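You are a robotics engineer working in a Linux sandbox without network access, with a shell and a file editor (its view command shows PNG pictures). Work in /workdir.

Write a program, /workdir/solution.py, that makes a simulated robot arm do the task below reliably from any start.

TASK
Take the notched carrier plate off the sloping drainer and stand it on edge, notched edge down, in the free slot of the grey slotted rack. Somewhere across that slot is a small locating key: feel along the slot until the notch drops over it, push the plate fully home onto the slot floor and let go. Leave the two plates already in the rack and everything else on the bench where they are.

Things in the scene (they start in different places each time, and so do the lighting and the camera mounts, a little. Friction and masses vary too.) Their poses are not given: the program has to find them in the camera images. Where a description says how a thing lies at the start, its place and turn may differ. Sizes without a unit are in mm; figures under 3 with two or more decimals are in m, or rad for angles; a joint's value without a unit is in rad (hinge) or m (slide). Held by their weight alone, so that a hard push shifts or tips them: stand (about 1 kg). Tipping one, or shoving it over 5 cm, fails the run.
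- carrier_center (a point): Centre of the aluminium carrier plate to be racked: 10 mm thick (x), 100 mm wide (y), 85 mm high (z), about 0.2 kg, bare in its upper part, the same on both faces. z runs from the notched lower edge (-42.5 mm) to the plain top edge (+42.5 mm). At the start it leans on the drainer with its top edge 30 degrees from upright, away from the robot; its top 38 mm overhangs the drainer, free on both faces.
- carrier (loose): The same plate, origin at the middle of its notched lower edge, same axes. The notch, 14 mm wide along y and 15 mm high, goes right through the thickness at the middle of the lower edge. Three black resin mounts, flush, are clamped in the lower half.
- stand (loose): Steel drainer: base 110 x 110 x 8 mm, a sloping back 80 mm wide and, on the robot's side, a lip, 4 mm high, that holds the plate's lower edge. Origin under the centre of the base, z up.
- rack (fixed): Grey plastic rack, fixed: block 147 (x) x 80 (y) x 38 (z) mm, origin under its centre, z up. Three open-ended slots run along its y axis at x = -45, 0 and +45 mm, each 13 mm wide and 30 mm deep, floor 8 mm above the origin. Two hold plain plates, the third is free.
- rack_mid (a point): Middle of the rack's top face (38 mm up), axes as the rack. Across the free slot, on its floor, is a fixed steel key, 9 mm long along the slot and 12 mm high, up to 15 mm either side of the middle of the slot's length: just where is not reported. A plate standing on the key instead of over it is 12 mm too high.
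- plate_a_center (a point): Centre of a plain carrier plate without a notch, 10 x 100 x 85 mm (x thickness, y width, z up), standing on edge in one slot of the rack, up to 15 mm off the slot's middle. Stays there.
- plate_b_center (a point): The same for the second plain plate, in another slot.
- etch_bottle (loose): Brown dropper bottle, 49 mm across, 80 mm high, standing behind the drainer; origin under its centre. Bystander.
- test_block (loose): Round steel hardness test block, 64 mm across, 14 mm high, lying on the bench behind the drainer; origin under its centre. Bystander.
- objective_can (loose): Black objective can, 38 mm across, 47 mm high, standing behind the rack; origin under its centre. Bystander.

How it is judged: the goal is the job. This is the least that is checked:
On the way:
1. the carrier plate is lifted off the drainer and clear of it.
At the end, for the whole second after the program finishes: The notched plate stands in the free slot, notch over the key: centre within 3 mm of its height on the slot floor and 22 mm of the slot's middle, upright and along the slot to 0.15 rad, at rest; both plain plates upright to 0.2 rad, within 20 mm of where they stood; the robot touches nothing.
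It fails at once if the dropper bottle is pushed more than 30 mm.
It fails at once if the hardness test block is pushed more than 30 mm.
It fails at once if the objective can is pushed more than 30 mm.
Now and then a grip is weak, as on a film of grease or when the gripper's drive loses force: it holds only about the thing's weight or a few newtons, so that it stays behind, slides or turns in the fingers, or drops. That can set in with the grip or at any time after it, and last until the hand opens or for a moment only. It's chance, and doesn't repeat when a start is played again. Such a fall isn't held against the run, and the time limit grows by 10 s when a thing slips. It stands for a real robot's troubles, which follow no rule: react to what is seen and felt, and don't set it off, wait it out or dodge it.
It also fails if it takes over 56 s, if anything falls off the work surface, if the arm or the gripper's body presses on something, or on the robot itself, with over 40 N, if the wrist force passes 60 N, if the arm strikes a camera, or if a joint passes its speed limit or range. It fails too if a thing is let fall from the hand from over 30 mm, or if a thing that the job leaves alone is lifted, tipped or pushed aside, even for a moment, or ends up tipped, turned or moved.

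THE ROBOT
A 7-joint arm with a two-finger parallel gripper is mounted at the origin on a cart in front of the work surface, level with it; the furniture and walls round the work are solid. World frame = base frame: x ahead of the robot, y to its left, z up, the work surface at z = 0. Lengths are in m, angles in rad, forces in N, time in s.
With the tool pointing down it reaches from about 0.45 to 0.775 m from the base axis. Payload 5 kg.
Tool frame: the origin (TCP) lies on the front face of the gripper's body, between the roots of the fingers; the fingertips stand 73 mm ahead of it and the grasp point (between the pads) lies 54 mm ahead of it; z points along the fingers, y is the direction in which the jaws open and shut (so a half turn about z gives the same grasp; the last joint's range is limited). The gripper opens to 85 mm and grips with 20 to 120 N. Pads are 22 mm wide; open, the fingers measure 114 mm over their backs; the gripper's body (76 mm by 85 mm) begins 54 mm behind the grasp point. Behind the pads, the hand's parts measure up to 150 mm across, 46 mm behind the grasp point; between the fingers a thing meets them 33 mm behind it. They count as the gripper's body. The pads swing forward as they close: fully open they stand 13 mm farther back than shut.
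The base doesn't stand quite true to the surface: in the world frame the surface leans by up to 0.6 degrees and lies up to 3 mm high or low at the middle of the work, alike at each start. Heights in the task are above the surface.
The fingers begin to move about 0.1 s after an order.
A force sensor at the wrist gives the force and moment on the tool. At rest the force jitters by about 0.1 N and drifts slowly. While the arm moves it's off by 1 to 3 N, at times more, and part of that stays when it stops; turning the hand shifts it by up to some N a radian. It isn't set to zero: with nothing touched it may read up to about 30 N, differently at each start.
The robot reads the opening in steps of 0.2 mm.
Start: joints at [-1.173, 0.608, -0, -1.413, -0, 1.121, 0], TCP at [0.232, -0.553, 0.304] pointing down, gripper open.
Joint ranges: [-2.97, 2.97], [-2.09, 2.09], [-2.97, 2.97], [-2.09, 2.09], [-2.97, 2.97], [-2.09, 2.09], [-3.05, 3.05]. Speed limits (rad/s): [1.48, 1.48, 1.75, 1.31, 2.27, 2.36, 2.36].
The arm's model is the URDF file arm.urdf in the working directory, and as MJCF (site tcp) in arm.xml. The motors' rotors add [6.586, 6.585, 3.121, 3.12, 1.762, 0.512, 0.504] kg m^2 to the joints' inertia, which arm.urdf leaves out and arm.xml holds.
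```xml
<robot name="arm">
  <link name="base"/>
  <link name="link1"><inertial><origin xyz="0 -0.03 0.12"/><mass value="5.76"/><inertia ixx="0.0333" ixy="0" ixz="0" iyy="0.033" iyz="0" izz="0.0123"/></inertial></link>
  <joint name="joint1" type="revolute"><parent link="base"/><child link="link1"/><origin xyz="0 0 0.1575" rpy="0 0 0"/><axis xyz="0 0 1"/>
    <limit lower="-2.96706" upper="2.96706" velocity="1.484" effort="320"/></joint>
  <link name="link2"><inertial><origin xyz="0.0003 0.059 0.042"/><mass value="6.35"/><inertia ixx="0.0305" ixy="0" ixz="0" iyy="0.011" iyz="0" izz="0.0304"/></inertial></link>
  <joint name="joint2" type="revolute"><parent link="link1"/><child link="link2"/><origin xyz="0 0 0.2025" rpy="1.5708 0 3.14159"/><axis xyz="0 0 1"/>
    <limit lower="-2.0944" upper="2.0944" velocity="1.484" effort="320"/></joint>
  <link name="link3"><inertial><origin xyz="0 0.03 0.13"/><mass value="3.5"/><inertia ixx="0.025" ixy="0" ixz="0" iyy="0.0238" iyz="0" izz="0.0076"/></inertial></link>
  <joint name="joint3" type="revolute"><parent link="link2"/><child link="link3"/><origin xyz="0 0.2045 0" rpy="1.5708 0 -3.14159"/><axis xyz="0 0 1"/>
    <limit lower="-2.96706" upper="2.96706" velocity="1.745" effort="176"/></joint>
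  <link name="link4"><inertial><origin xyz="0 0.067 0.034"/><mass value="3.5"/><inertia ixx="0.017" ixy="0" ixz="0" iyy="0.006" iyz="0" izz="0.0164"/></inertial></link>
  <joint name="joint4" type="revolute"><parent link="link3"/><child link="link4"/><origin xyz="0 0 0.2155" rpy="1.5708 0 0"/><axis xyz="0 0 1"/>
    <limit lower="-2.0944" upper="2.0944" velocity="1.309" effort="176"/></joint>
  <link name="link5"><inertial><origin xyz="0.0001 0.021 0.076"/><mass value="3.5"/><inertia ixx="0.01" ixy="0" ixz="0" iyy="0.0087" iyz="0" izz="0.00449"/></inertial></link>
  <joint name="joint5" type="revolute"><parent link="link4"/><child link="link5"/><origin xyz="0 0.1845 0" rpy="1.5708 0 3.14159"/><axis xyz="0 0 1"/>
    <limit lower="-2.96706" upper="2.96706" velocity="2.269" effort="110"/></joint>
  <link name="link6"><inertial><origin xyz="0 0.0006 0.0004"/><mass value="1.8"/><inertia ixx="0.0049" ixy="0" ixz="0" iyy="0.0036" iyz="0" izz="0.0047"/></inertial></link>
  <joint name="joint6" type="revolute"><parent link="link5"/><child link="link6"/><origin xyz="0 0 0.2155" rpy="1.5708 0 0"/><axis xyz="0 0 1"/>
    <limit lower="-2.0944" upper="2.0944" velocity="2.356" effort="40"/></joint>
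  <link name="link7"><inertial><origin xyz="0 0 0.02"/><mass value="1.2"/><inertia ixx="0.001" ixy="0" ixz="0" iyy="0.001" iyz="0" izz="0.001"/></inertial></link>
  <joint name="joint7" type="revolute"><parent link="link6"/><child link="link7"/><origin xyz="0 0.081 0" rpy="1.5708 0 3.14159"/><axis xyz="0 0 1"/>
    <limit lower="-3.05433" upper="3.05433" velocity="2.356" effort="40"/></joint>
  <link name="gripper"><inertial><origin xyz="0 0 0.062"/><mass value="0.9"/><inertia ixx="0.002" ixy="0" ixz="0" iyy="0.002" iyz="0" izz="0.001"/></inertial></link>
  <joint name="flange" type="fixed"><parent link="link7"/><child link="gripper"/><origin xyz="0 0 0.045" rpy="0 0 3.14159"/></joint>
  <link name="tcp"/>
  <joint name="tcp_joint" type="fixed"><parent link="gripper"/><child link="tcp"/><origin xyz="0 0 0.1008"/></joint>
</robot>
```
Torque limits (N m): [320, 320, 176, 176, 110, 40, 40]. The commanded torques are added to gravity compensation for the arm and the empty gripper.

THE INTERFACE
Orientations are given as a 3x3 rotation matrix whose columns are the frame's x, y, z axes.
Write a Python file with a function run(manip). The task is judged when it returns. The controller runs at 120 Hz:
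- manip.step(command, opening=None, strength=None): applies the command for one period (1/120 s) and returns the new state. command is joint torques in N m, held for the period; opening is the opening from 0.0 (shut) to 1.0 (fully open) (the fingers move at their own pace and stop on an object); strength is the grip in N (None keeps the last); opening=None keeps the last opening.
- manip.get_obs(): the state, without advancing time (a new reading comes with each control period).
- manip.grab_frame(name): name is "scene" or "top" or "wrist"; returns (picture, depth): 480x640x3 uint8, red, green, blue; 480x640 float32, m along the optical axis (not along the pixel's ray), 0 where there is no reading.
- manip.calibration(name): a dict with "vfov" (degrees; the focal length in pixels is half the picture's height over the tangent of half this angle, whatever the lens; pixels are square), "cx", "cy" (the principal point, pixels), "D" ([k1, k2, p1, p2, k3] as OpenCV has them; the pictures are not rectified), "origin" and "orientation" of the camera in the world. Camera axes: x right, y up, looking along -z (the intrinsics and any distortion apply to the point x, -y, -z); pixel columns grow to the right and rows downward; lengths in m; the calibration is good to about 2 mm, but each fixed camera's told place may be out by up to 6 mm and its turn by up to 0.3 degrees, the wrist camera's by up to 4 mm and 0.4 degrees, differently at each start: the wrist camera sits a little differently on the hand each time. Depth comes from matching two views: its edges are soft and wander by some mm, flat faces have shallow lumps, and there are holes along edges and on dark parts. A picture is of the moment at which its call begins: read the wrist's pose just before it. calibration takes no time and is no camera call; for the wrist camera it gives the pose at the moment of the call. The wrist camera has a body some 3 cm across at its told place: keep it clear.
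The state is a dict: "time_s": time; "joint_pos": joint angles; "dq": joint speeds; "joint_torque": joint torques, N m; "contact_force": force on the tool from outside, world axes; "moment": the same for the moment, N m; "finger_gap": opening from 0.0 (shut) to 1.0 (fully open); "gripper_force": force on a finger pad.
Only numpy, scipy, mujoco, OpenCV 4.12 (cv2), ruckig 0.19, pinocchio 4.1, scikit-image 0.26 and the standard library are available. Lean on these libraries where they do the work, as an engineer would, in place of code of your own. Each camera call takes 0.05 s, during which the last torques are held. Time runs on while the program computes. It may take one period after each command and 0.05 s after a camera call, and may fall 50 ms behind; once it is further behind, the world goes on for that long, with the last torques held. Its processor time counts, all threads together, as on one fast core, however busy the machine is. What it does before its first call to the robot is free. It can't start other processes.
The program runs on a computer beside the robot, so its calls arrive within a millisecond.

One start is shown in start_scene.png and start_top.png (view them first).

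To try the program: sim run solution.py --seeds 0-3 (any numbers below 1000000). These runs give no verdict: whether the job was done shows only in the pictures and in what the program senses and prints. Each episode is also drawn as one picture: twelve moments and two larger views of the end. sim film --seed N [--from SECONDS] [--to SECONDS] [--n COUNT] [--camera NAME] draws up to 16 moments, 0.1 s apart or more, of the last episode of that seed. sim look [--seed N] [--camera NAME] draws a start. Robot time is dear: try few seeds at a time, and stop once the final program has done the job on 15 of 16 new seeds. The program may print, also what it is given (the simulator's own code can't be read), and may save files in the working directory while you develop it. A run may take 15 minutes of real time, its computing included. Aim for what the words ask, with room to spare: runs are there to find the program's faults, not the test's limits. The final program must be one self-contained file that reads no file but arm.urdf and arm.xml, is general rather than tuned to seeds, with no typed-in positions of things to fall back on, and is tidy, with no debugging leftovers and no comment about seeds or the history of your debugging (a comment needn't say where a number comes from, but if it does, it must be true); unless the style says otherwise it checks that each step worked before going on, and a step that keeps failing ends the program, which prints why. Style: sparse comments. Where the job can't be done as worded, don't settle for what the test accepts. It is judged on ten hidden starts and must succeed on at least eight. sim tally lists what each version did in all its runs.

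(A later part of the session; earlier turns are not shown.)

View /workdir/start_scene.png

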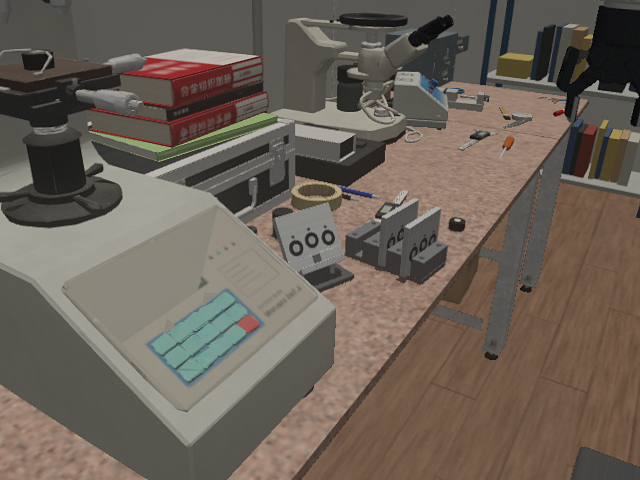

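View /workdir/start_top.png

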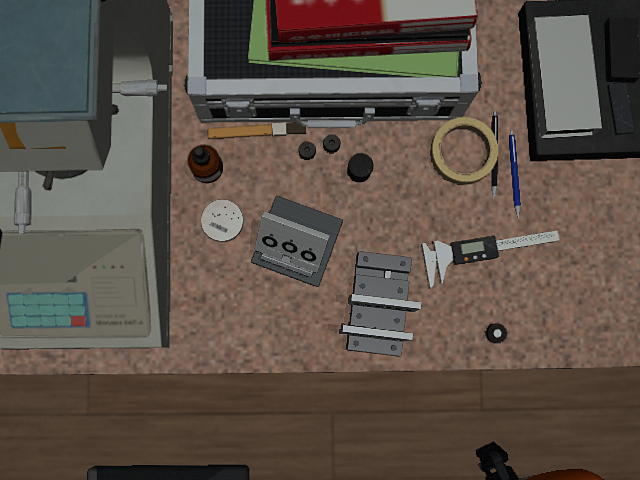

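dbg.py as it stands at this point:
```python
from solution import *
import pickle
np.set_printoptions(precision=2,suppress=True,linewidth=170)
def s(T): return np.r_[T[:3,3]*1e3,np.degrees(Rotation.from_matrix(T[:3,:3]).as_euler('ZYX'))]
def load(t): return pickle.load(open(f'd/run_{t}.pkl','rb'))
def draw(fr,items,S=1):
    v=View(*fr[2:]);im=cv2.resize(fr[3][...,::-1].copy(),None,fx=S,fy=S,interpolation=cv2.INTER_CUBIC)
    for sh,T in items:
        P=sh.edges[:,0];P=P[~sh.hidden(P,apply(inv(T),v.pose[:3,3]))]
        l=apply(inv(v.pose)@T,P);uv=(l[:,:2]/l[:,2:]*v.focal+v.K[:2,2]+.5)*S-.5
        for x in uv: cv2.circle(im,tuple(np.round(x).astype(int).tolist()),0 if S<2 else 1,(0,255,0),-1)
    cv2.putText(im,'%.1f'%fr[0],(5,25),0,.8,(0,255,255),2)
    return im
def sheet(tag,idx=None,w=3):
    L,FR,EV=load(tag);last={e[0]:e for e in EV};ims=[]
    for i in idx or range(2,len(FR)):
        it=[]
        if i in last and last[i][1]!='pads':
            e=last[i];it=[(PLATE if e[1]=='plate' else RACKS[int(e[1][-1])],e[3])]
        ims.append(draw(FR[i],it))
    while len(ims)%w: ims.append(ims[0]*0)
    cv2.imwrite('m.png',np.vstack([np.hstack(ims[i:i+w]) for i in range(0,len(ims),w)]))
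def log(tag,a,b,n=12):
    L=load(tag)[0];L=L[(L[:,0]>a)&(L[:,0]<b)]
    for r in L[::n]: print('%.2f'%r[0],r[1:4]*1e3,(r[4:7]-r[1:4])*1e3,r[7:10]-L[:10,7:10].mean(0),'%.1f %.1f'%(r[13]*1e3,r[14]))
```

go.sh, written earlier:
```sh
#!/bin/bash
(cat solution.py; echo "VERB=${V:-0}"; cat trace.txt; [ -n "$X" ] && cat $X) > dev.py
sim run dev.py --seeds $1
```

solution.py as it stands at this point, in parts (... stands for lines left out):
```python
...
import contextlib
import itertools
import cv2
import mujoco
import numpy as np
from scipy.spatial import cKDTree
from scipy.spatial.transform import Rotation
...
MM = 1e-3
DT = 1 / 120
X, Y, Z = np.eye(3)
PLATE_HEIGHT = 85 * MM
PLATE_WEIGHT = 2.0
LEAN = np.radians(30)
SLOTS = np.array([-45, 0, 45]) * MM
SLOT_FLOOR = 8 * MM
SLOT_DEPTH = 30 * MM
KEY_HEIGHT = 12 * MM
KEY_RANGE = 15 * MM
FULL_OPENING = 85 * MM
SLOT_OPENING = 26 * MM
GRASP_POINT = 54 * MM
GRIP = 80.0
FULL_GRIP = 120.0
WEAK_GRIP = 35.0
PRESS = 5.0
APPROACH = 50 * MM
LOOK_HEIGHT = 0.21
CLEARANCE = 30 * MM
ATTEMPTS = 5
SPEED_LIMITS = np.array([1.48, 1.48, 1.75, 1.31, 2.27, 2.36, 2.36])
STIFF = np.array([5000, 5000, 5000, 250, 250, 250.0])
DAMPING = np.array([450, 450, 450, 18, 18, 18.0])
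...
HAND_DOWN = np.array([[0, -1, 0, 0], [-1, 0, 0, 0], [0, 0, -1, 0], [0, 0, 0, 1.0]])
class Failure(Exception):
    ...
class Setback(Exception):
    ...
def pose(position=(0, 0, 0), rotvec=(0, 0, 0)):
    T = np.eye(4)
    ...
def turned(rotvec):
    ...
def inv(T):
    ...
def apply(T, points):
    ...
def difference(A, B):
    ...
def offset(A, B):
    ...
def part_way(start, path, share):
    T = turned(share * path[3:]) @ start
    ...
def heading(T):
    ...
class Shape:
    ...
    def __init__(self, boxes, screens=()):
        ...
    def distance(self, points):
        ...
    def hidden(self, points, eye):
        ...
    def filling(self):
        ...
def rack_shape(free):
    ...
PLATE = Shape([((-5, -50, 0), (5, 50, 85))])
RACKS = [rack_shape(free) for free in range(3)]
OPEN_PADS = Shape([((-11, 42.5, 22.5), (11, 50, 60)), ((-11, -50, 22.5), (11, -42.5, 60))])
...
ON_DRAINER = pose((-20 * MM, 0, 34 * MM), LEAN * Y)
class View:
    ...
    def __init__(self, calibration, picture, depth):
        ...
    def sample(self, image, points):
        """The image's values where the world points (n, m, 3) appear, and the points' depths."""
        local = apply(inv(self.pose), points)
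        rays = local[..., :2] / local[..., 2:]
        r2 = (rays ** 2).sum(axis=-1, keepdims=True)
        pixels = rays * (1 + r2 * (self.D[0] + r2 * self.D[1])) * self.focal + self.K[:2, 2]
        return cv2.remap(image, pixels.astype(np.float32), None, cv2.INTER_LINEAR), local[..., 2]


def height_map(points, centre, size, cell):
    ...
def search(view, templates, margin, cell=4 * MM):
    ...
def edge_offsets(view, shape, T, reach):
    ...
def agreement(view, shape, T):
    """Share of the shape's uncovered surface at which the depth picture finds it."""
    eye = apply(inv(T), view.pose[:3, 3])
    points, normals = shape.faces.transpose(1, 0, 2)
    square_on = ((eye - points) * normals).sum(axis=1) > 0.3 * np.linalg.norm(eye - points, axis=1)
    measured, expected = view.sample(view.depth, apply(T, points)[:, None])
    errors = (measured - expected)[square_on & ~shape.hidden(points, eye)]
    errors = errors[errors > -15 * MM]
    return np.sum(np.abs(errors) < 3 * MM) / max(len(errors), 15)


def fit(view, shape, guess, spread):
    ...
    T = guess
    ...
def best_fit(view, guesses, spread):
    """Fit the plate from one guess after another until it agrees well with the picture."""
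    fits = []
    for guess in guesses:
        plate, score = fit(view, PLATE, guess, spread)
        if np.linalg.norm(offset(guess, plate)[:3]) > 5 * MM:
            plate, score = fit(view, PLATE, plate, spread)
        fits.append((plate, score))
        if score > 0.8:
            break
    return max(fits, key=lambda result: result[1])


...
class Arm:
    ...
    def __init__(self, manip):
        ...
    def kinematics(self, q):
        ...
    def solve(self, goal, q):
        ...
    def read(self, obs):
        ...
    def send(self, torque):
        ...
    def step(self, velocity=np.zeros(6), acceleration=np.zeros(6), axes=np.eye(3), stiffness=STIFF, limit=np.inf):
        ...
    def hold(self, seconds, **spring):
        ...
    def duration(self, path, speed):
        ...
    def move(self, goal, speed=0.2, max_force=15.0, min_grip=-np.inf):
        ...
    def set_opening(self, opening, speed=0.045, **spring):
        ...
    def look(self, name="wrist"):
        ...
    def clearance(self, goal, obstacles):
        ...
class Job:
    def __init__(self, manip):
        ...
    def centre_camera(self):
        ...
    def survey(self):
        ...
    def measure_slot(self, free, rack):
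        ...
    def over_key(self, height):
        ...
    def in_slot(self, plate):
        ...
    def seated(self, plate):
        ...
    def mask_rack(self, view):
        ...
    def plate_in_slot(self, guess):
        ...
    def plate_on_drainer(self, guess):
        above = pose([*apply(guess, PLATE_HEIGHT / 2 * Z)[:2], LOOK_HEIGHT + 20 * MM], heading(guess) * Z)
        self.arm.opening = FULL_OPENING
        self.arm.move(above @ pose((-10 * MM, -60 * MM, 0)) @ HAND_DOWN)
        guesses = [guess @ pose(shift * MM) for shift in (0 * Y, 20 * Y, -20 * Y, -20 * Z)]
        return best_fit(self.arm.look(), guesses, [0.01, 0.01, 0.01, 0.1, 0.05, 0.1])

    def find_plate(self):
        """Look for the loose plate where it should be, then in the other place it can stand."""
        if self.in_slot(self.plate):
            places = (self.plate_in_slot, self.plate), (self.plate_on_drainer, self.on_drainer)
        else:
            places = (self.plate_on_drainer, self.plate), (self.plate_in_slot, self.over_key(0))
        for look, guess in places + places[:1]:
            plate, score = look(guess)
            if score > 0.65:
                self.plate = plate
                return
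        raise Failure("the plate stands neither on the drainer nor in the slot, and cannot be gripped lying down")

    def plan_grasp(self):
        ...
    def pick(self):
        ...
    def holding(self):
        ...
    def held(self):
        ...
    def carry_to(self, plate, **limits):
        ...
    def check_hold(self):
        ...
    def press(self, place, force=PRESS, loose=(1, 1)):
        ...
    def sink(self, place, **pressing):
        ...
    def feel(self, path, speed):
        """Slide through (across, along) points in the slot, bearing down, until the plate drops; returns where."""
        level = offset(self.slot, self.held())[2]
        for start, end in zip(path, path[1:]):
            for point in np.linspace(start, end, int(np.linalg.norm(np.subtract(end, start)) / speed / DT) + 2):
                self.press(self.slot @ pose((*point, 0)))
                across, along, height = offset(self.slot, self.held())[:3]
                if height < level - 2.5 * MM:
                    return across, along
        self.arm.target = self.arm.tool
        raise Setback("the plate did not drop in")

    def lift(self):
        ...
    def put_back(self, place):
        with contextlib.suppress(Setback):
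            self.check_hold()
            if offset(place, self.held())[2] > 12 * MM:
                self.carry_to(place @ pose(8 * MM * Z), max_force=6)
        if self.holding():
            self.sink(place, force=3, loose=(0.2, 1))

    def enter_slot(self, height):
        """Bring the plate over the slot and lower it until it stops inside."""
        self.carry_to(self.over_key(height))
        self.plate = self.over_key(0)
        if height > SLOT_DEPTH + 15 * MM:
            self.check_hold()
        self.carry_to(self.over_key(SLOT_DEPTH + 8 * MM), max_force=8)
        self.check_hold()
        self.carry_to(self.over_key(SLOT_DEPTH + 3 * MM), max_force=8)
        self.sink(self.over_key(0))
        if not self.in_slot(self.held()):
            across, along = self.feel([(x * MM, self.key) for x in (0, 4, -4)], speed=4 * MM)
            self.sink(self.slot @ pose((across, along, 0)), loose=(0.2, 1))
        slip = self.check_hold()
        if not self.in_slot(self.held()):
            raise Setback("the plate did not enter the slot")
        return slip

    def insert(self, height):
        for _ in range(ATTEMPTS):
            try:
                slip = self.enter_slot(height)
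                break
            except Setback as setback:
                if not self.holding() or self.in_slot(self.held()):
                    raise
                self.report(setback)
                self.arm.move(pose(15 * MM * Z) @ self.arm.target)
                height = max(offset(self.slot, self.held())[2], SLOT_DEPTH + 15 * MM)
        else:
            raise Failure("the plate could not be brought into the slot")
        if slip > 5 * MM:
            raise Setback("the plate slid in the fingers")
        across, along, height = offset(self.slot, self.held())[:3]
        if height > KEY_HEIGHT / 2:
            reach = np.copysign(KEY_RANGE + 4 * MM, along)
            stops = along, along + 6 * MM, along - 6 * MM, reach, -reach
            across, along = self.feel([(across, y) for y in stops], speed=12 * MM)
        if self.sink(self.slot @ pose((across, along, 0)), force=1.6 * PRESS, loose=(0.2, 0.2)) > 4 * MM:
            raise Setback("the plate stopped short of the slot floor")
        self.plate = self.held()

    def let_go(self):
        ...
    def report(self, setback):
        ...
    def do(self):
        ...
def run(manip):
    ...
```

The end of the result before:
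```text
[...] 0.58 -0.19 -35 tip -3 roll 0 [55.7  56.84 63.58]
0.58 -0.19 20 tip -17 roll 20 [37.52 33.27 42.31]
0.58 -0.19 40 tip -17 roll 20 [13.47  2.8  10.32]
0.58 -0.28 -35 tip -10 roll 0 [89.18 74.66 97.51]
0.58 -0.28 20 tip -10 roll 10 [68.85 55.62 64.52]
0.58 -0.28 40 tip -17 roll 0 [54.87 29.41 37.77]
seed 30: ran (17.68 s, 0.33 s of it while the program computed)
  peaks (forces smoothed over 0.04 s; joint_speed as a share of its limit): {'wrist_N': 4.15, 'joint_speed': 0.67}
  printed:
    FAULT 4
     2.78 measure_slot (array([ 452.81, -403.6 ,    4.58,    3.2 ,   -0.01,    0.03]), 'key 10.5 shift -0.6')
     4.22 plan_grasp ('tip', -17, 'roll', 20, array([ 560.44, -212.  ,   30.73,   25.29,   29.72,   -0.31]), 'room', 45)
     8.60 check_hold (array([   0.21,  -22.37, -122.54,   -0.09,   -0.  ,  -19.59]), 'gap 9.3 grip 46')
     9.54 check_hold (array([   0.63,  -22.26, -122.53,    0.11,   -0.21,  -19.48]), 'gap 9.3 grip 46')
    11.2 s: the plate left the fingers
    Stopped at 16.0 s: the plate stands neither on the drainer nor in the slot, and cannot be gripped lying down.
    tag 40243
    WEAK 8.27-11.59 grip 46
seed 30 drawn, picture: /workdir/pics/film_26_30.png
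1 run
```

```bash
cd /workdir; python -c "
from dbg import *
ims=[]
for t in('44250','41247','43845'):
    L,FR,EV=load(t);E=[e for e in EV if e[1]=='plate'];i=E[0][0]
    for e in E:
        if e[0]==i:print(t,s(e[3]),e[4])
    e=[e for e in E if e[0]==i][-1];v=View(*FR[i][2:]);T=e[3]
    for k in range(4):T,sc=fit(v,PLATE,T,e[5]);print('   again',s(T),sc)
    ims.append(np.vstack([draw(FR[i],[(PLATE,e[3])],2)[400:,380:950],cv2.resize(cv2.applyColorMap(np.clip((FR[i][4]-.15)*1500,0,255).astype(np.uint8),cv2.COLORMAP_TURBO),None,fx=2,fy=2)[400:,380:950]]))
cv2.imwrite('m.png',np.hstack(ims))"
```

View /workdir/m.png

View /workdir/pics/film_26_30.png

```text
44250 [ 447.51 -258.81   34.9   -23.05   30.32    0.44] 0.6239316239316239
44250 [ 451.27 -252.35   34.75  -23.5    29.64    0.2 ] 0.9047619047619048
44250 [ 451.33 -252.36   34.79  -23.48   29.59    0.21] 0.9008620689655172
   again [ 451.3  -252.38   34.8   -23.49   29.61    0.19] 0.9008620689655172
   again [ 451.25 -252.39   34.81  -23.5    29.64    0.17] 0.9047619047619048
   again [ 451.25 -252.39   34.81  -23.5    29.64    0.17] 0.9047619047619048
   again [ 451.23 -252.39   34.81  -23.5    29.65    0.17] 0.9047619047619048
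41247 [ 427.19 -257.29   31.18  -13.59   30.93   -0.6 ] 0.7123893805309734
41247 [ 427.1  -257.32   31.2   -13.6    31.     -0.64] 0.7035398230088495
   again [ 427.09 -257.32   31.16  -13.61   31.02   -0.66] 0.7092511013215859
   again [ 427.09 -257.32   31.16  -13.61   31.02   -0.65] 0.7092511013215859
   again [ 427.1  -257.31   31.16  -13.61   31.02   -0.64] 0.7092511013215859
   again [ 427.09 -257.31   31.16  -13.61   31.02   -0.65] 0.7092511013215859
43845 [ 447.52 -241.48   31.65   -6.4    30.75   -1.12] 0.7665198237885462
43845 [ 447.52 -241.55   31.75   -6.41   30.74   -1.14] 0.7665198237885462
43845 [ 447.6  -241.45   31.73   -6.4    30.7    -1.07] 0.775330396475771
43845 [ 447.53 -241.55   31.75   -6.41   30.74   -1.14] 0.7665198237885462
43845 [ 444.66 -266.79   32.05   -5.39   31.05    0.26] 0.7114093959731543
43845 [ 447.25 -241.52   31.48   -6.42   30.97   -1.23] 0.7260869565217392
43845 [ 447.63 -241.48   31.72   -6.38   30.67   -1.07] 0.7743362831858407
   again [ 447.55 -241.43   31.64   -6.39   30.74   -1.09] 0.7665198237885462
   again [ 447.54 -241.56   31.75   -6.41   30.73   -1.14] 0.7665198237885462
   again [ 447.55 -241.4    31.63   -6.4    30.73   -1.09] 0.7709251101321586
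   again [ 447.54 -241.56   31.75   -6.41   30.73   -1.14] 0.7665198237885462
```

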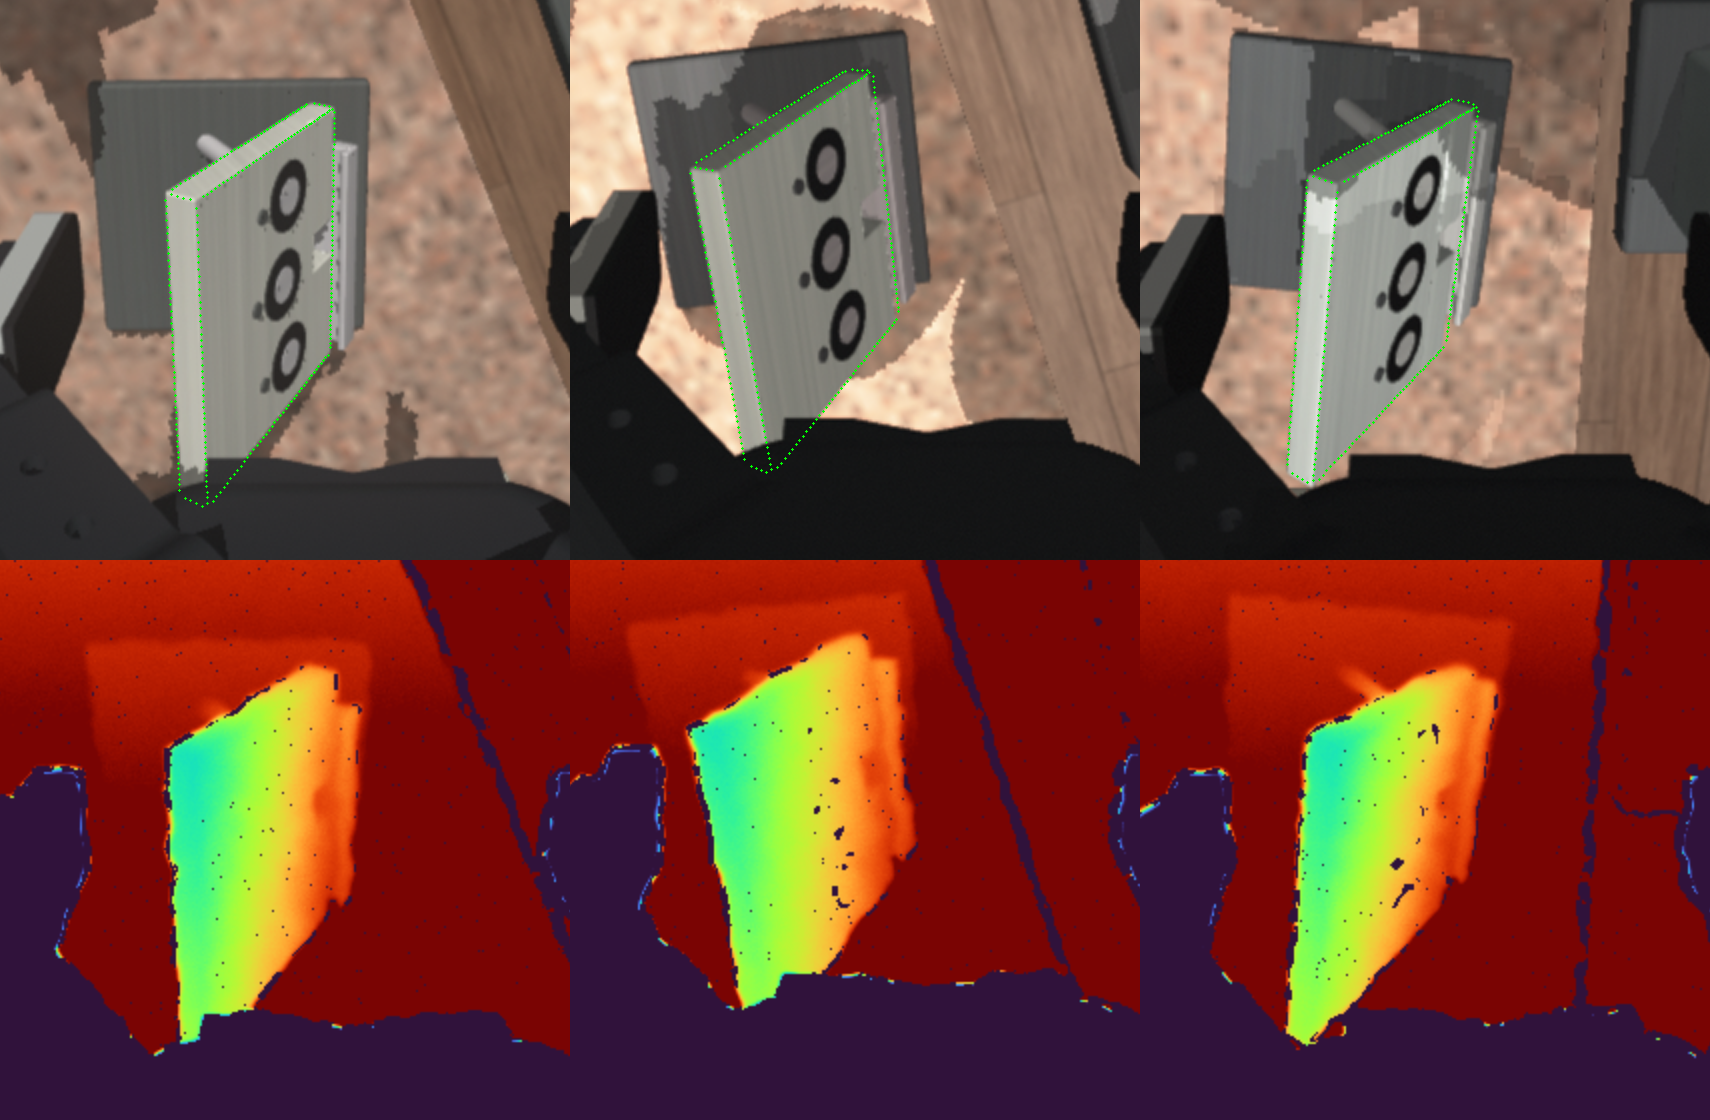

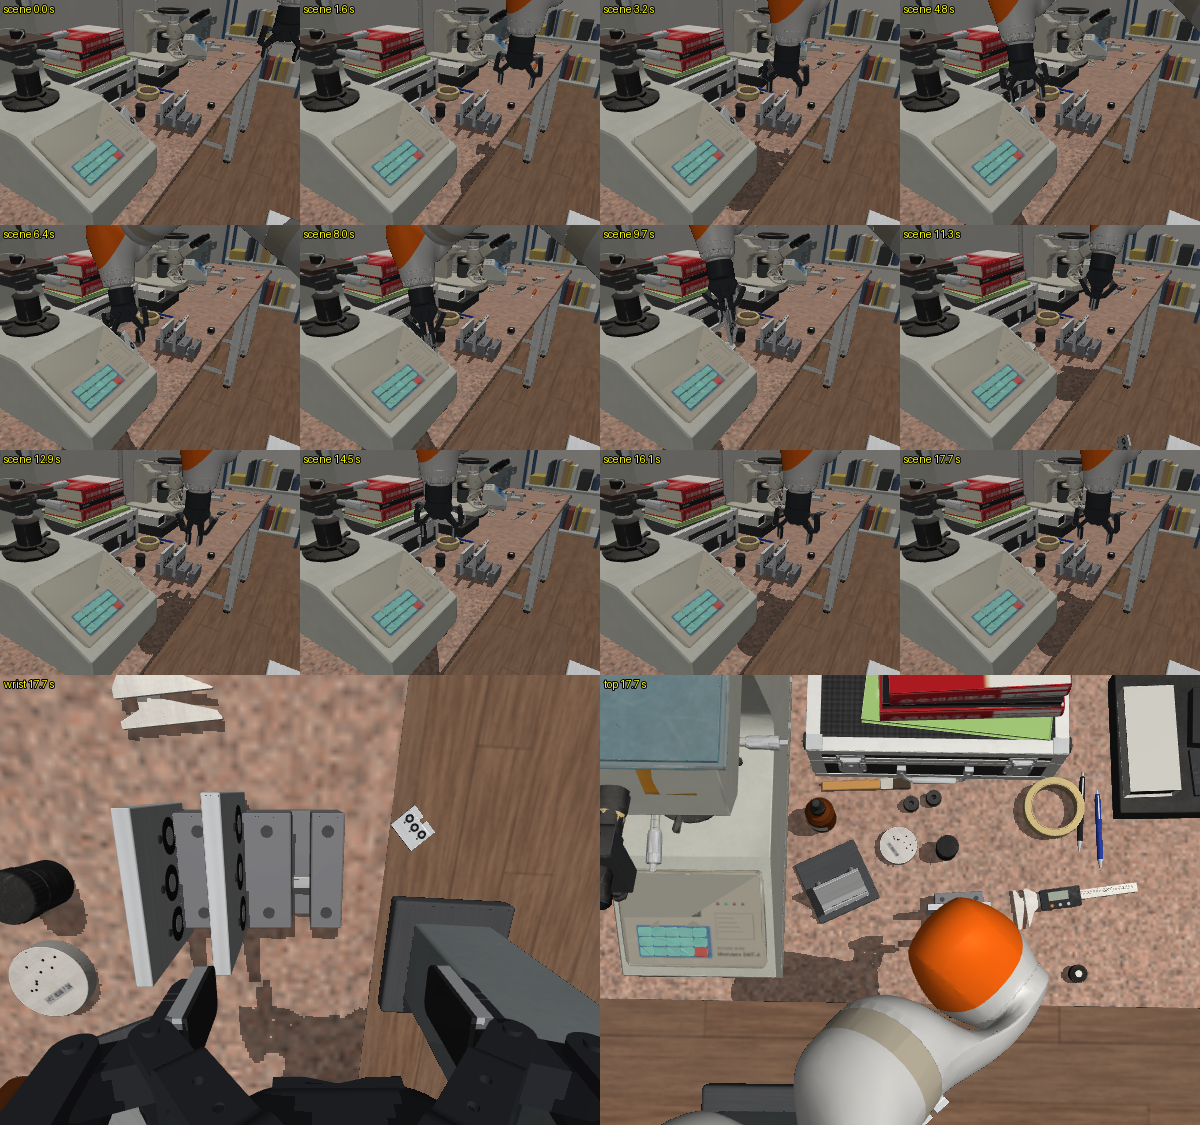

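```bash
cd /workdir; python - <<'E'
s=open('solution.py').read()
def rep(a,b):
    global s
    assert s.count(a)==1,a
    s=s.replace(a,b)
a=s.index('    square_on = ');b=s.index('def fit(')
s=s[:a]+'''    cosines = ((eye - points) * normals).sum(axis=1) / np.linalg.norm(eye - points, axis=1)
    measured, expected = view.sample(view.depth, apply(T, points)[:, None])
    errors = (measured - expected)[:, 0]
    seen = (cosines > 0.3) & ~shape.hidden(points, eye) & (errors > -15 * MM)
    return np.sum(np.abs(errors * cosines)[seen] < 2.5 * MM) / max(seen.sum(), 15)


'''+s[b:]
rep('        if score > 0.8:\n            break\n    return max','        if score > 0.87:\n            break\n    return max')
rep('(-10 * MM, -60 * MM, 0)','(-22 * MM, -55 * MM, 0)')
rep('''"the plate stands neither on the drainer nor in the slot, and cannot be gripped lying down"''','''"the plate is neither on the drainer nor in the slot"''')
rep('''zip(path, path[1:])''','''itertools.pairwise(path)''')
rep('''        """The image's values where the world points (n, m, 3) appear, and the points' depths."""''','''        """The image's values where the world points (n, m, 3) appear (radial distortion only), and their depths."""''')
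rep('''    def enter_slot(self, height):
        """Bring the plate over the slot and lower it until it stops inside."""''','''    def enter_slot(self, height):
        """Bring the plate over the slot and lower it until it stops inside; returns its slip on the way in."""''')
rep('''    def insert(self, height):
''','''    def insert(self, height):
        """Enter the slot, feel along it if the plate stands on the key, and push it home."""
''')
open('solution.py','w').write(s)
E
python -c "
from dbg import *
import glob
for f in sorted(glob.glob('d/run_*')):
    L,FR,EV=pickle.load(open(f,'rb'));o=[];last=None
    for e in EV:
        if e[1]=='pads':continue
        sh=PLATE if e[1]=='plate' else RACKS[int(e[1][-1])]
        o.append(('| ' if e[0]!=last else '')+'%.2f'%agreement(View(*FR[e[0]][2:]),sh,e[3]));last=e[0]
    print(f[6:11],' '.join(o))
"; awk 'length>120' solution.py; python -m pyflakes solution.py; sim run solution.py --seeds 100-103
```

```text
40243 | 1.00 | 1.00 | 0.94 0.94 | 1.00 | 1.00 | 0.00 0.00 0.00 0.00 0.00 0.00 | 0.01 0.03 0.04 0.06 0.03 0.03 0.07 0.08 | 0.00 0.00 0.00 0.00 0.00 0.00
41220 | 1.00 | 0.95 0.95 | 0.97 | 0.98 | 0.41 0.42 0.94 | 0.97 | 0.96 | 0.95
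41247 | 1.00 | 0.88 0.87 | 0.98 | 0.95 | 0.95 | 0.97 | 0.96 0.96
41337 | 1.00 | 0.90 0.90 | 1.00 | 1.00 | 1.00 | 1.00 | 1.00 | 0.93
41498 | 1.00 | 0.93 0.93 | 0.99 | 0.98 | 0.98 | 0.98 | 0.99 | 0.97
41706 | 0.99 | 0.95 0.95 | 1.00 | 1.00 | 1.00 | 1.00 | 1.00 | 0.96 0.97 | 0.97 | 0.99 | 0.99 1.00 | 0.99 | 0.94
41788 | 0.99 | 0.94 0.94 | 1.00 | 0.98 | 0.97 | 0.97 | 0.99 | 0.96
41936 | 1.00 | 0.91 0.91 | 1.00 | 1.00 | 1.00 | 1.00 | 1.00 | 0.94
42025 | 1.00 | 0.99 | 0.89 0.90 | 0.99 | 1.00 | 0.99 | 1.00 | 0.99 0.99
42213 | 1.00 | 0.96 0.96 | 1.00 | 0.99 | 1.00 | 1.00 | 0.94 0.94
42445 | 1.00 | 0.93 | 1.00 | 1.00 | 1.00 | 1.00 | 1.00 | 0.90
42508 | 1.00 | 0.94 | 1.00 | 0.92 | 1.00 | 0.93 | 1.00 | 0.99 | 1.00 | 1.00 | 0.99 | 0.94
43457 | 1.00 | 1.00 | 0.93 0.93 | 1.00 | 1.00 | 1.00 | 1.00 | 1.00 | 0.91
43506 | 1.00 | 0.94 0.94 | 1.00 | 1.00 | 1.00 | 1.00 | 1.00 | 0.94
43585 | 1.00 | 0.91 0.91 | 0.00 1.00 | 0.96 0.95 | 1.00 | 1.00 | 1.00 | 1.00 | 0.94 0.94
43622 | 1.00 | 0.94 | 0.99 | 0.00 0.00 0.94 0.94 | 0.95 | 0.99 | 0.95 | 0.97 | 0.92 | 0.97 | 0.93 | 0.97 | 0.96
43716 | 0.98 | 0.93 0.93 | 0.97 | 0.94 0.94 | 0.99 | 0.99 | 1.00 | 0.99 | 0.92 0.92
43738 | 1.00 | 0.92 0.93 | 0.99 | 0.99 | 0.99 | 0.99 | 0.94 0.94
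43803 | 1.00 | 0.99 | 0.92 0.92 | 1.00 | 1.00 | 1.00 | 1.00 | 0.95 0.95
43845 | 1.00 | 1.00 | 0.92 0.91 0.91 0.91 0.75 0.90 0.92 | 1.00 | 1.00 | 0.97 | 0.98 | 1.00 | 0.92
44250 | 1.00 | 0.64 0.95 0.94 | 0.99 | 1.00 | 0.96 | 0.97 | 0.99 | 0.97
seed 100: ran (17.41 s, 0.12 s of it while the program computed)
  peaks (forces smoothed over 0.04 s; joint_speed as a share of its limit): {'wrist_N': 8.03, 'joint_speed': 0.6}
  printed:
    The plate is seated (15.8 s).
seed 101: ran (17.73 s, 0.12 s of it while the program computed)
  peaks (forces smoothed over 0.04 s; joint_speed as a share of its limit): {'wrist_N': 7.97, 'joint_speed': 0.6}
  printed:
    The plate is seated (16.1 s).
seed 102: ran (25.63 s, 0.12 s of it while the program computed)
  peaks (forces smoothed over 0.04 s; joint_speed as a share of its limit): {'wrist_N': 12.48, 'joint_speed': 0.64}
  printed:
    9.1 s: the grip went weak
    The plate is seated (24.0 s).
seed 103: ran (17.46 s, 0.11 s of it while the program computed)
  peaks (forces smoothed over 0.04 s; joint_speed as a share of its limit): {'wrist_N': 9.66, 'joint_speed': 0.52}
  printed:
    The plate is seated (15.8 s).
seed 100 drawn, picture: /workdir/pics/film_30_100.png
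seed 101 drawn, picture: /workdir/pics/film_30_101.png
seed 102 drawn, picture: /workdir/pics/film_30_102.png
seed 103 drawn, picture: /workdir/pics/film_30_103.png
4 run
```

```bash
cd /workdir; sim run solution.py --seeds 104-109 | grep -v printed; sim run solution.py --seeds 110-115 | grep -v printed; python -c "
import cv2,glob,numpy as np
ims=[]
for n in range(100,116):
    im=cv2.imread(glob.glob(f'pics/film_*_{n}.png')[0])[675:]
    ims.append(cv2.resize(im,None,fx=.75,fy=.75,interpolation=cv2.INTER_AREA));cv2.putText(ims[-1],str(n),(5,50),0,1,(0,255,255),2)
for k,f in enumerate(('m.png','z.png')):cv2.imwrite(f,np.vstack([np.hstack(ims[i:i+2]) for i in range(8*k,8*k+8,2)]))"
```

View /workdir/m.png

View /workdir/z.png

```text
seed 104: ran (36.18 s, 0.08 s of it while the program computed)
  peaks (forces smoothed over 0.04 s; joint_speed as a share of its limit): {'wrist_N': 7.95, 'joint_speed': 0.59}
    8.4 s: the plate is not held firmly
    18.7 s: the grip went weak
    The plate is seated (34.5 s).
seed 105: ran (18.73 s, 0.12 s of it while the program computed)
  peaks (forces smoothed over 0.04 s; joint_speed as a share of its limit): {'wrist_N': 6.74, 'joint_speed': 0.65}
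    The plate is seated (17.1 s).
seed 106: ran (24.32 s, 0.06 s of it while the program computed)
  peaks (forces smoothed over 0.04 s; joint_speed as a share of its limit): {'wrist_N': 9.09, 'joint_speed': 0.62}
    7.3 s: the grip went weak
    The plate is seated (22.7 s).
seed 107: ran (17.98 s, 0.11 s of it while the program computed)
  peaks (forces smoothed over 0.04 s; joint_speed as a share of its limit): {'wrist_N': 6.51, 'joint_speed': 0.66}
    The plate is seated (16.3 s).
seed 108: ran (18.64 s, 0.18 s of it while the program computed)
  peaks (forces smoothed over 0.04 s; joint_speed as a share of its limit): {'wrist_N': 9.72, 'joint_speed': 0.53}
    The plate is seated (17.0 s).
seed 109: ran (18.62 s, 0.17 s of it while the program computed)
  peaks (forces smoothed over 0.04 s; joint_speed as a share of its limit): {'wrist_N': 6.99, 'joint_speed': 0.56}
    The plate is seated (17.0 s).
seed 104 drawn, picture: /workdir/pics/film_36_104.png
seed 105 drawn, picture: /workdir/pics/film_36_105.png
seed 106 drawn, picture: /workdir/pics/film_36_106.png
seed 107 drawn, picture: /workdir/pics/film_36_107.png
seed 108 drawn, picture: /workdir/pics/film_36_108.png
seed 109 drawn, picture: /workdir/pics/film_36_109.png
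6 run
seed 110: ran (26.37 s, 0.09 s of it while the program computed)
  peaks (forces smoothed over 0.04 s; joint_speed as a share of its limit): {'wrist_N': 7.78, 'joint_speed': 0.58}
    8.4 s: the grip went weak
    The plate is seated (24.7 s).
seed 111: ran (17.46 s, 0.17 s of it while the program computed)
  peaks (forces smoothed over 0.04 s; joint_speed as a share of its limit): {'wrist_N': 7.94, 'joint_speed': 0.63}
    The plate is seated (15.8 s).
seed 112: ran (17.84 s, 0.12 s of it while the program computed)
  peaks (forces smoothed over 0.04 s; joint_speed as a share of its limit): {'wrist_N': 7.05, 'joint_speed': 0.61}
    The plate is seated (16.2 s).
seed 113: ran (16.78 s, 0.1 s of it while the program computed)
  peaks (forces smoothed over 0.04 s; joint_speed as a share of its limit): {'wrist_N': 8.35, 'joint_speed': 0.6}
    The plate is seated (15.1 s).
seed 114: ran (17.27 s, 0.1 s of it while the program computed)
  peaks (forces smoothed over 0.04 s; joint_speed as a share of its limit): {'wrist_N': 10.71, 'joint_speed': 0.61}
    The plate is seated (15.6 s).
seed 115: ran (16.99 s, 0.09 s of it while the program computed)
  peaks (forces smoothed over 0.04 s; joint_speed as a share of its limit): {'wrist_N': 9.06, 'joint_speed': 0.56}
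    The plate is seated (15.3 s).
seed 110 drawn, picture: /workdir/pics/film_42_110.png
seed 111 drawn, picture: /workdir/pics/film_42_111.png
seed 112 drawn, picture: /workdir/pics/film_42_112.png
seed 113 drawn, picture: /workdir/pics/film_42_113.png
seed 114 drawn, picture: /workdir/pics/film_42_114.png
seed 115 drawn, picture: /workdir/pics/film_42_115.png
6 run
```

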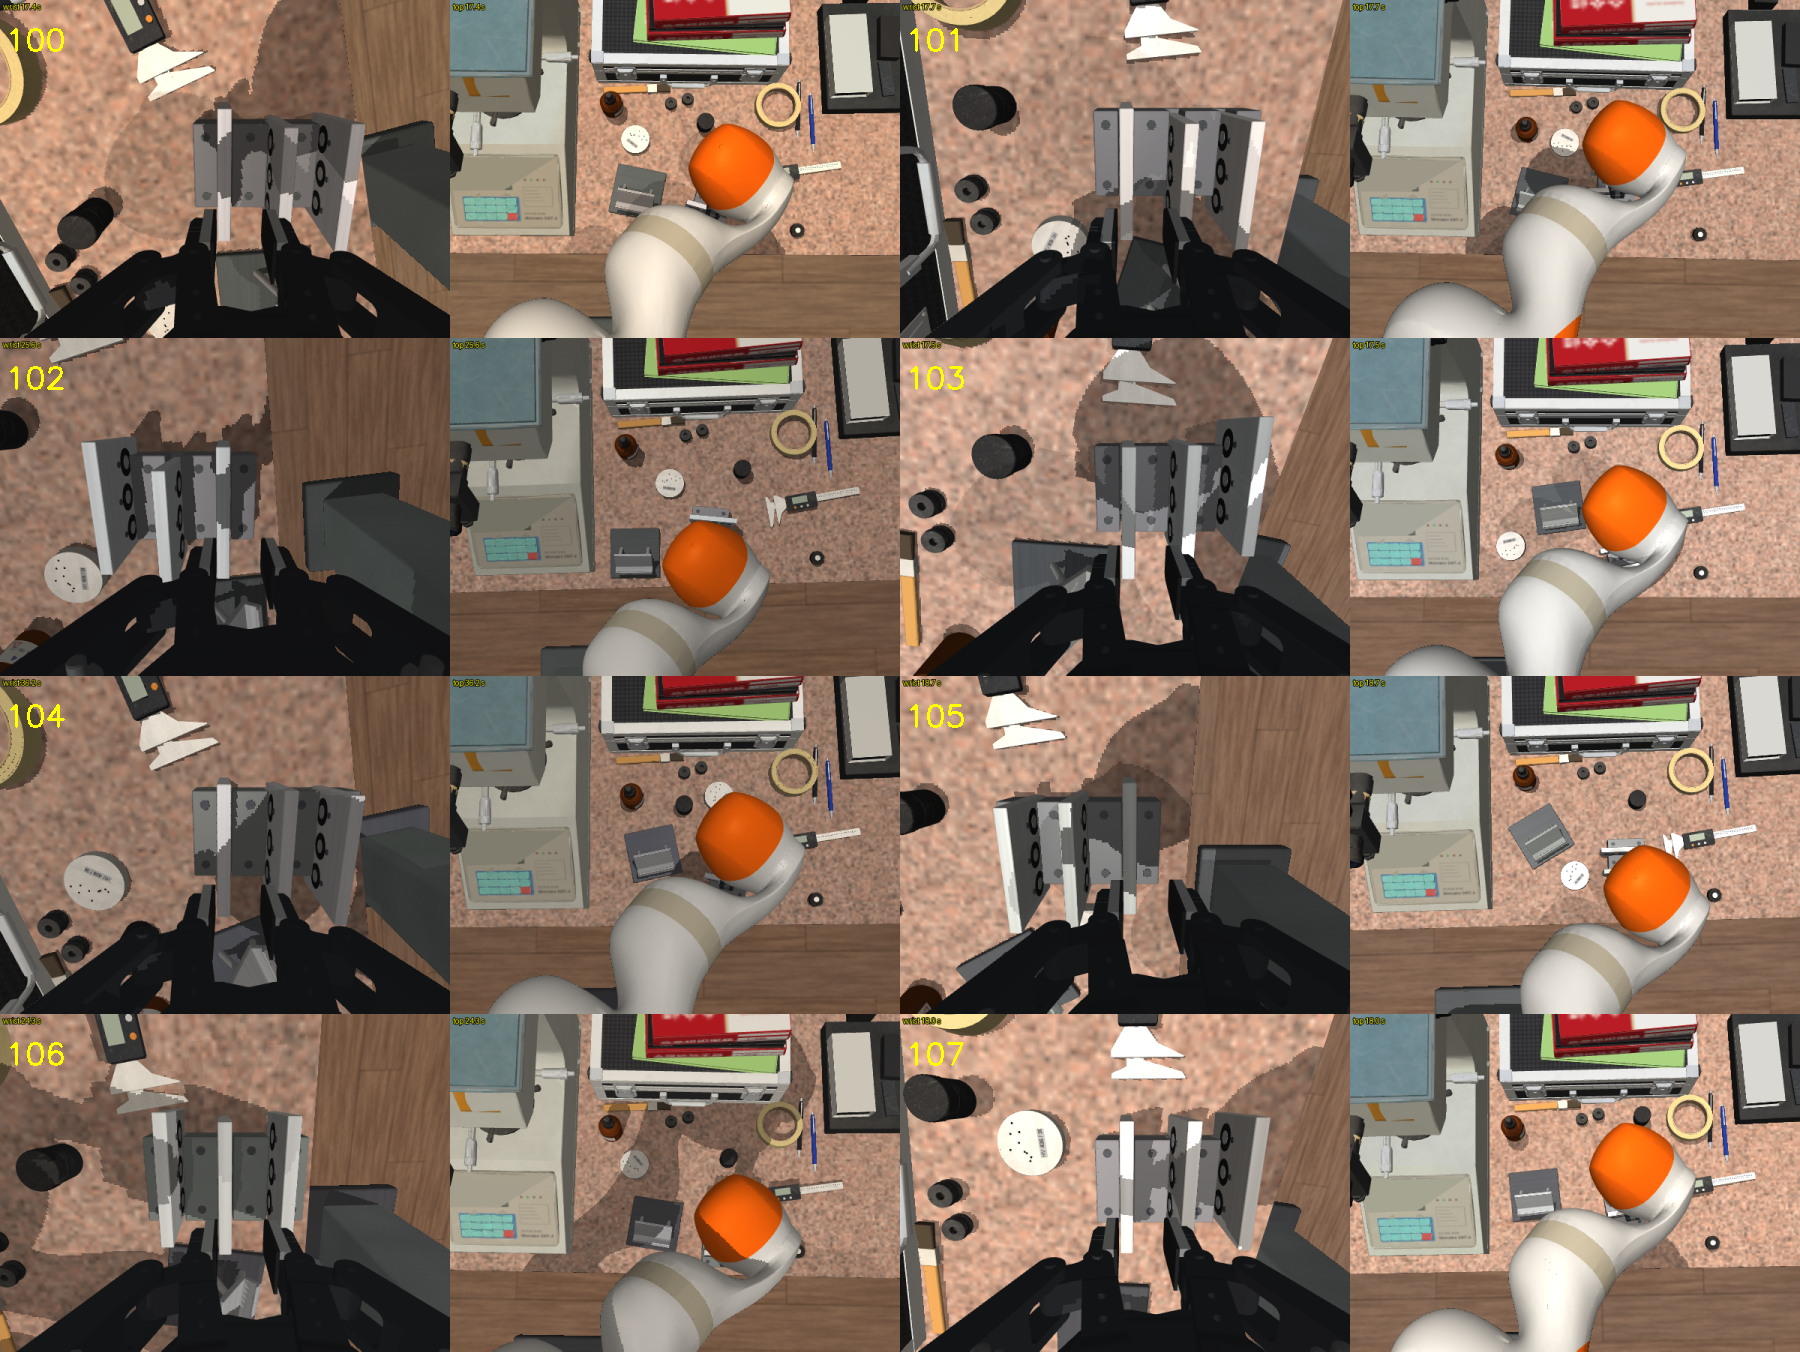

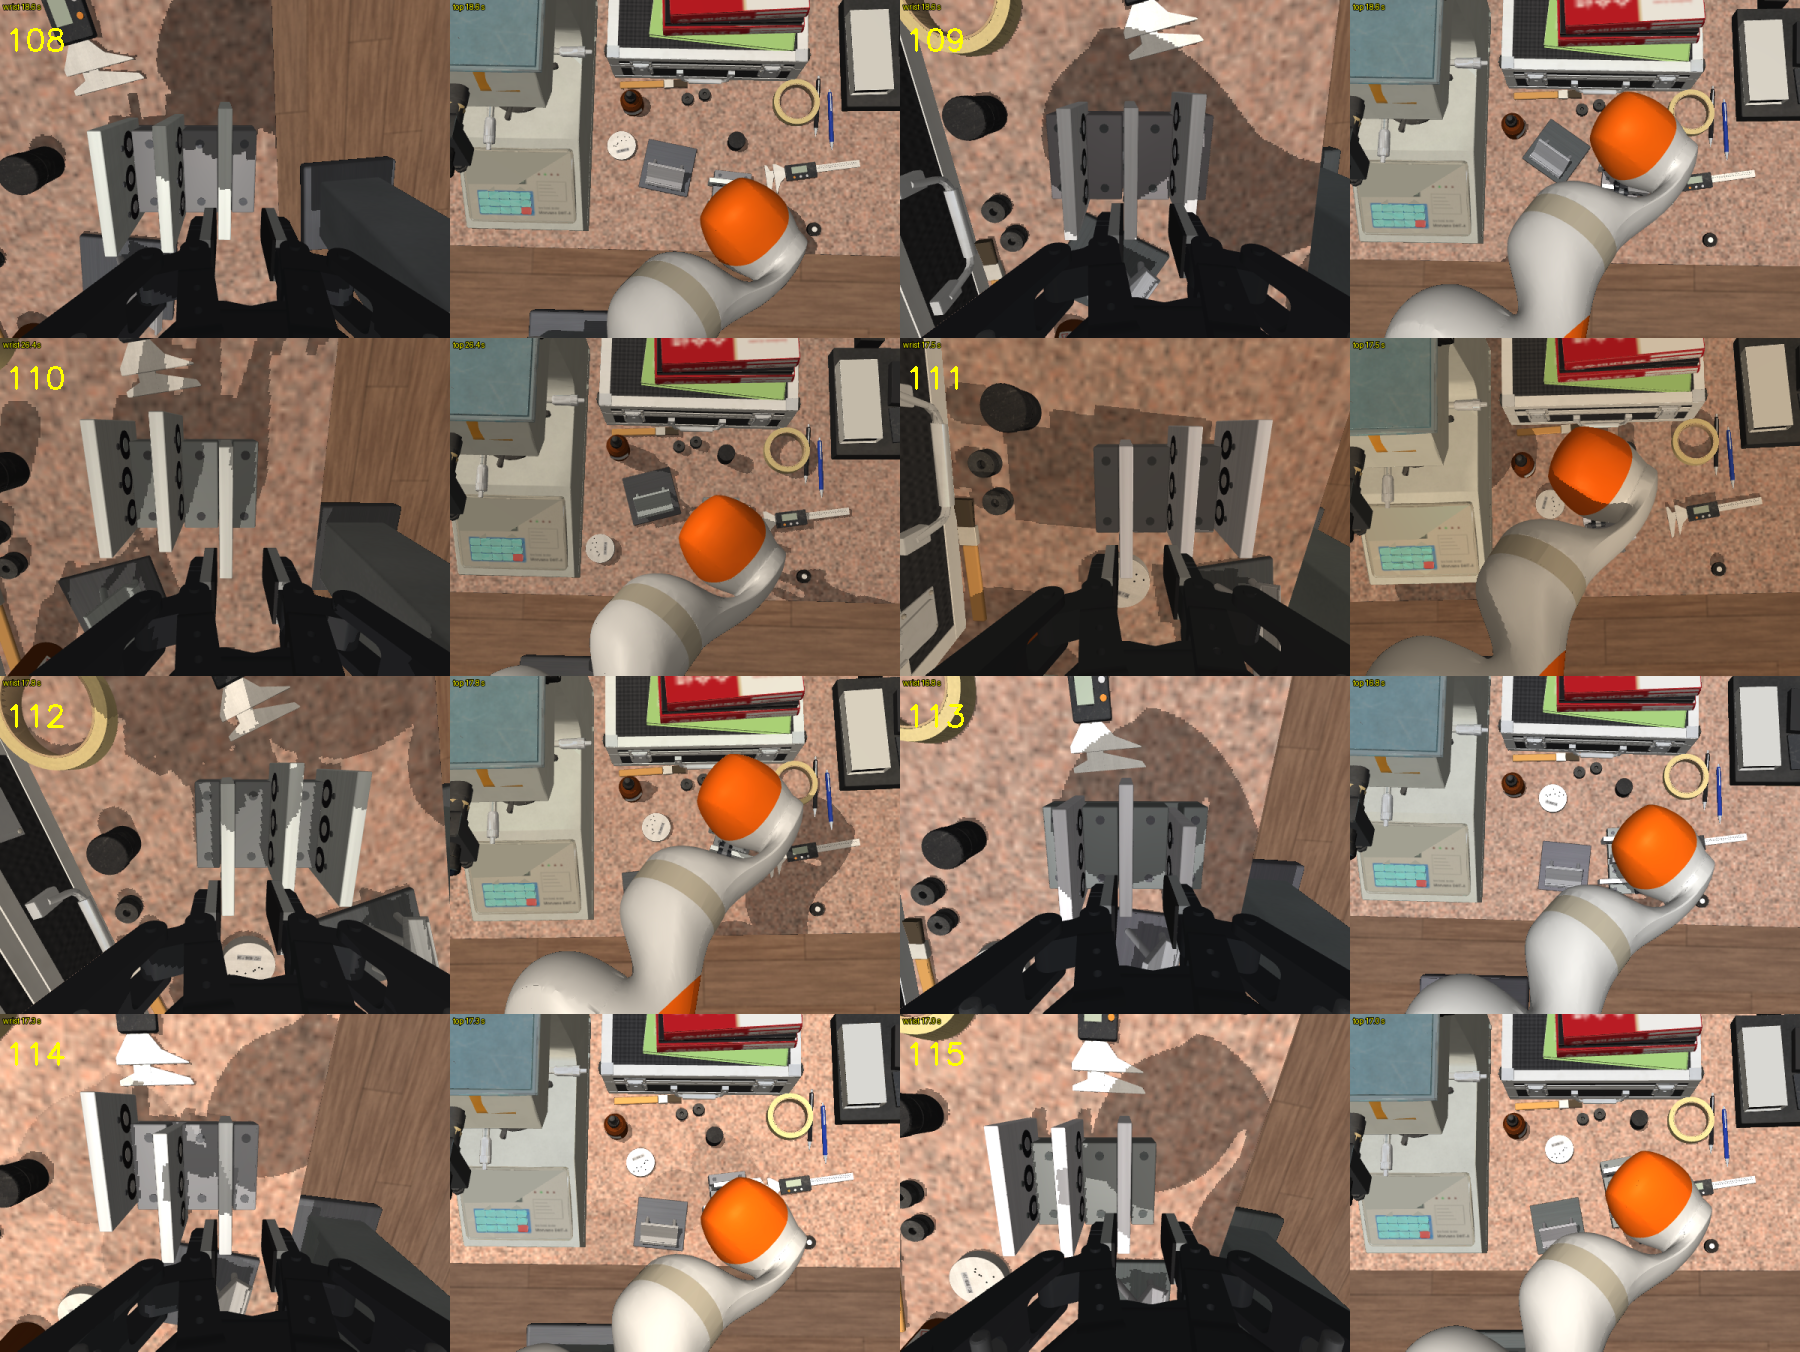

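```bash
cd /workdir; python -c "
from dbg import *
import glob
res=[]
for f in sorted(glob.glob('d/run_*')):
    L,FR,EV=pickle.load(open(f,'rb'));e=[e for e in EV if e[1].startswith('rack')][-1];k=int(e[1][-1]);o=[]
    for fr in(FR[e[0]],FR[-1]):
        v=View(*fr[2:]);l=apply(inv(e[3]),v.cloud);r=[]
        for x in np.delete(SLOTS,k):
            q=l[(np.abs(l[:,0]-x)<.012)&(np.abs(l[:,2]-.093)<.003)&(np.abs(l[:,1])<.07)];r+=[np.median(q[:,0]),np.percentile(q[:,1],2)]
        o.append(r)
    res.append(np.diff(o,axis=0)[0]*1e3)
print(len(res),np.abs(res).max(0))
"; sim tally solution.py | tail -22; mkdir -p dev; mv base.py cap.py dbg.py dev.py go.sh inj.txt lib.py probe.py t?.py trace.txt vis.py m.png z.png d dev/; rm -rf __pycache__; ls; grep -n "#\|print" solution.py
```

```text
21 [0.4  1.72 0.31 1.6 ]
version 1, cap.py: 2 runs, on seeds 1-2; peak wrist force 0 N, highest fall 0 mm, largest shift of a thing to be left alone 0 mm
version 2, probe.py: 1 runs, on seeds 2; peak wrist force 0 N, highest fall 0 mm, largest shift of a thing to be left alone 0 mm
version 3, probe.py: 1 runs, on seeds 2; peak wrist force 3 N, highest fall 0 mm, largest shift of a thing to be left alone 0 mm
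version 4, dev.py: 2 runs, on seeds 1-2; peak wrist force 17 N, highest fall 0 mm, largest shift of a thing to be left alone 0 mm
version 5, dev.py: 6 runs, on seeds 2-7; peak wrist force 10 N, highest fall 0 mm, largest shift of a thing to be left alone 0 mm
version 6, dev.py: 5 runs, on seeds 10-14; peak wrist force 14 N, highest fall 0 mm, largest shift of a thing to be left alone 0 mm
version 7, dev.py: 8 runs, on seeds 20-27; peak wrist force 10 N, highest fall 0 mm, largest shift of a thing to be left alone 0 mm
version 8, dev.py: 1 runs, on seeds 30; peak wrist force 4 N, highest fall 683 mm, largest shift of a thing to be left alone 0 mm
version 9, solution.py as it stands: 16 runs, on seeds 100-115; peak wrist force 12 N, highest fall 0 mm, largest shift of a thing to be left alone 0 mm
arm.urdf
arm.xml
dev
pics
solution.py
start_scene.png
start_top.png
42:# Hand pointing down a plate: jaws across its thickness, camera on the robot's right.
54:# ---------------------------------------------------------------- geometry
147:# The drainer's groove carries the plate's lower edge above the bench.
151:# ---------------------------------------------------------------- vision
273:# ---------------------------------------------------------------- arm
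411:# ---------------------------------------------------------------- the job
417:        self.slot = None        # pose of the middle of the free slot's floor
418:        self.key = 0.0          # where along the slot the key seems to be
419:        self.on_drainer = None  # the plate's pose at the start
420:        self.plate = None       # its pose when last out of the hand
421:        self.in_hand = None     # its pose in the tool frame while held
480:        # Seen edge-on, the plate's lean follows from its lower edge being in the slot.
670:        print(f"{self.arm.time:.1f} s: {setback}")
693:        print(f"The plate is seated ({job.arm.time:.1f} s).")
695:        print(f"Stopped at {job.arm.time:.1f} s: {reason}.")
```

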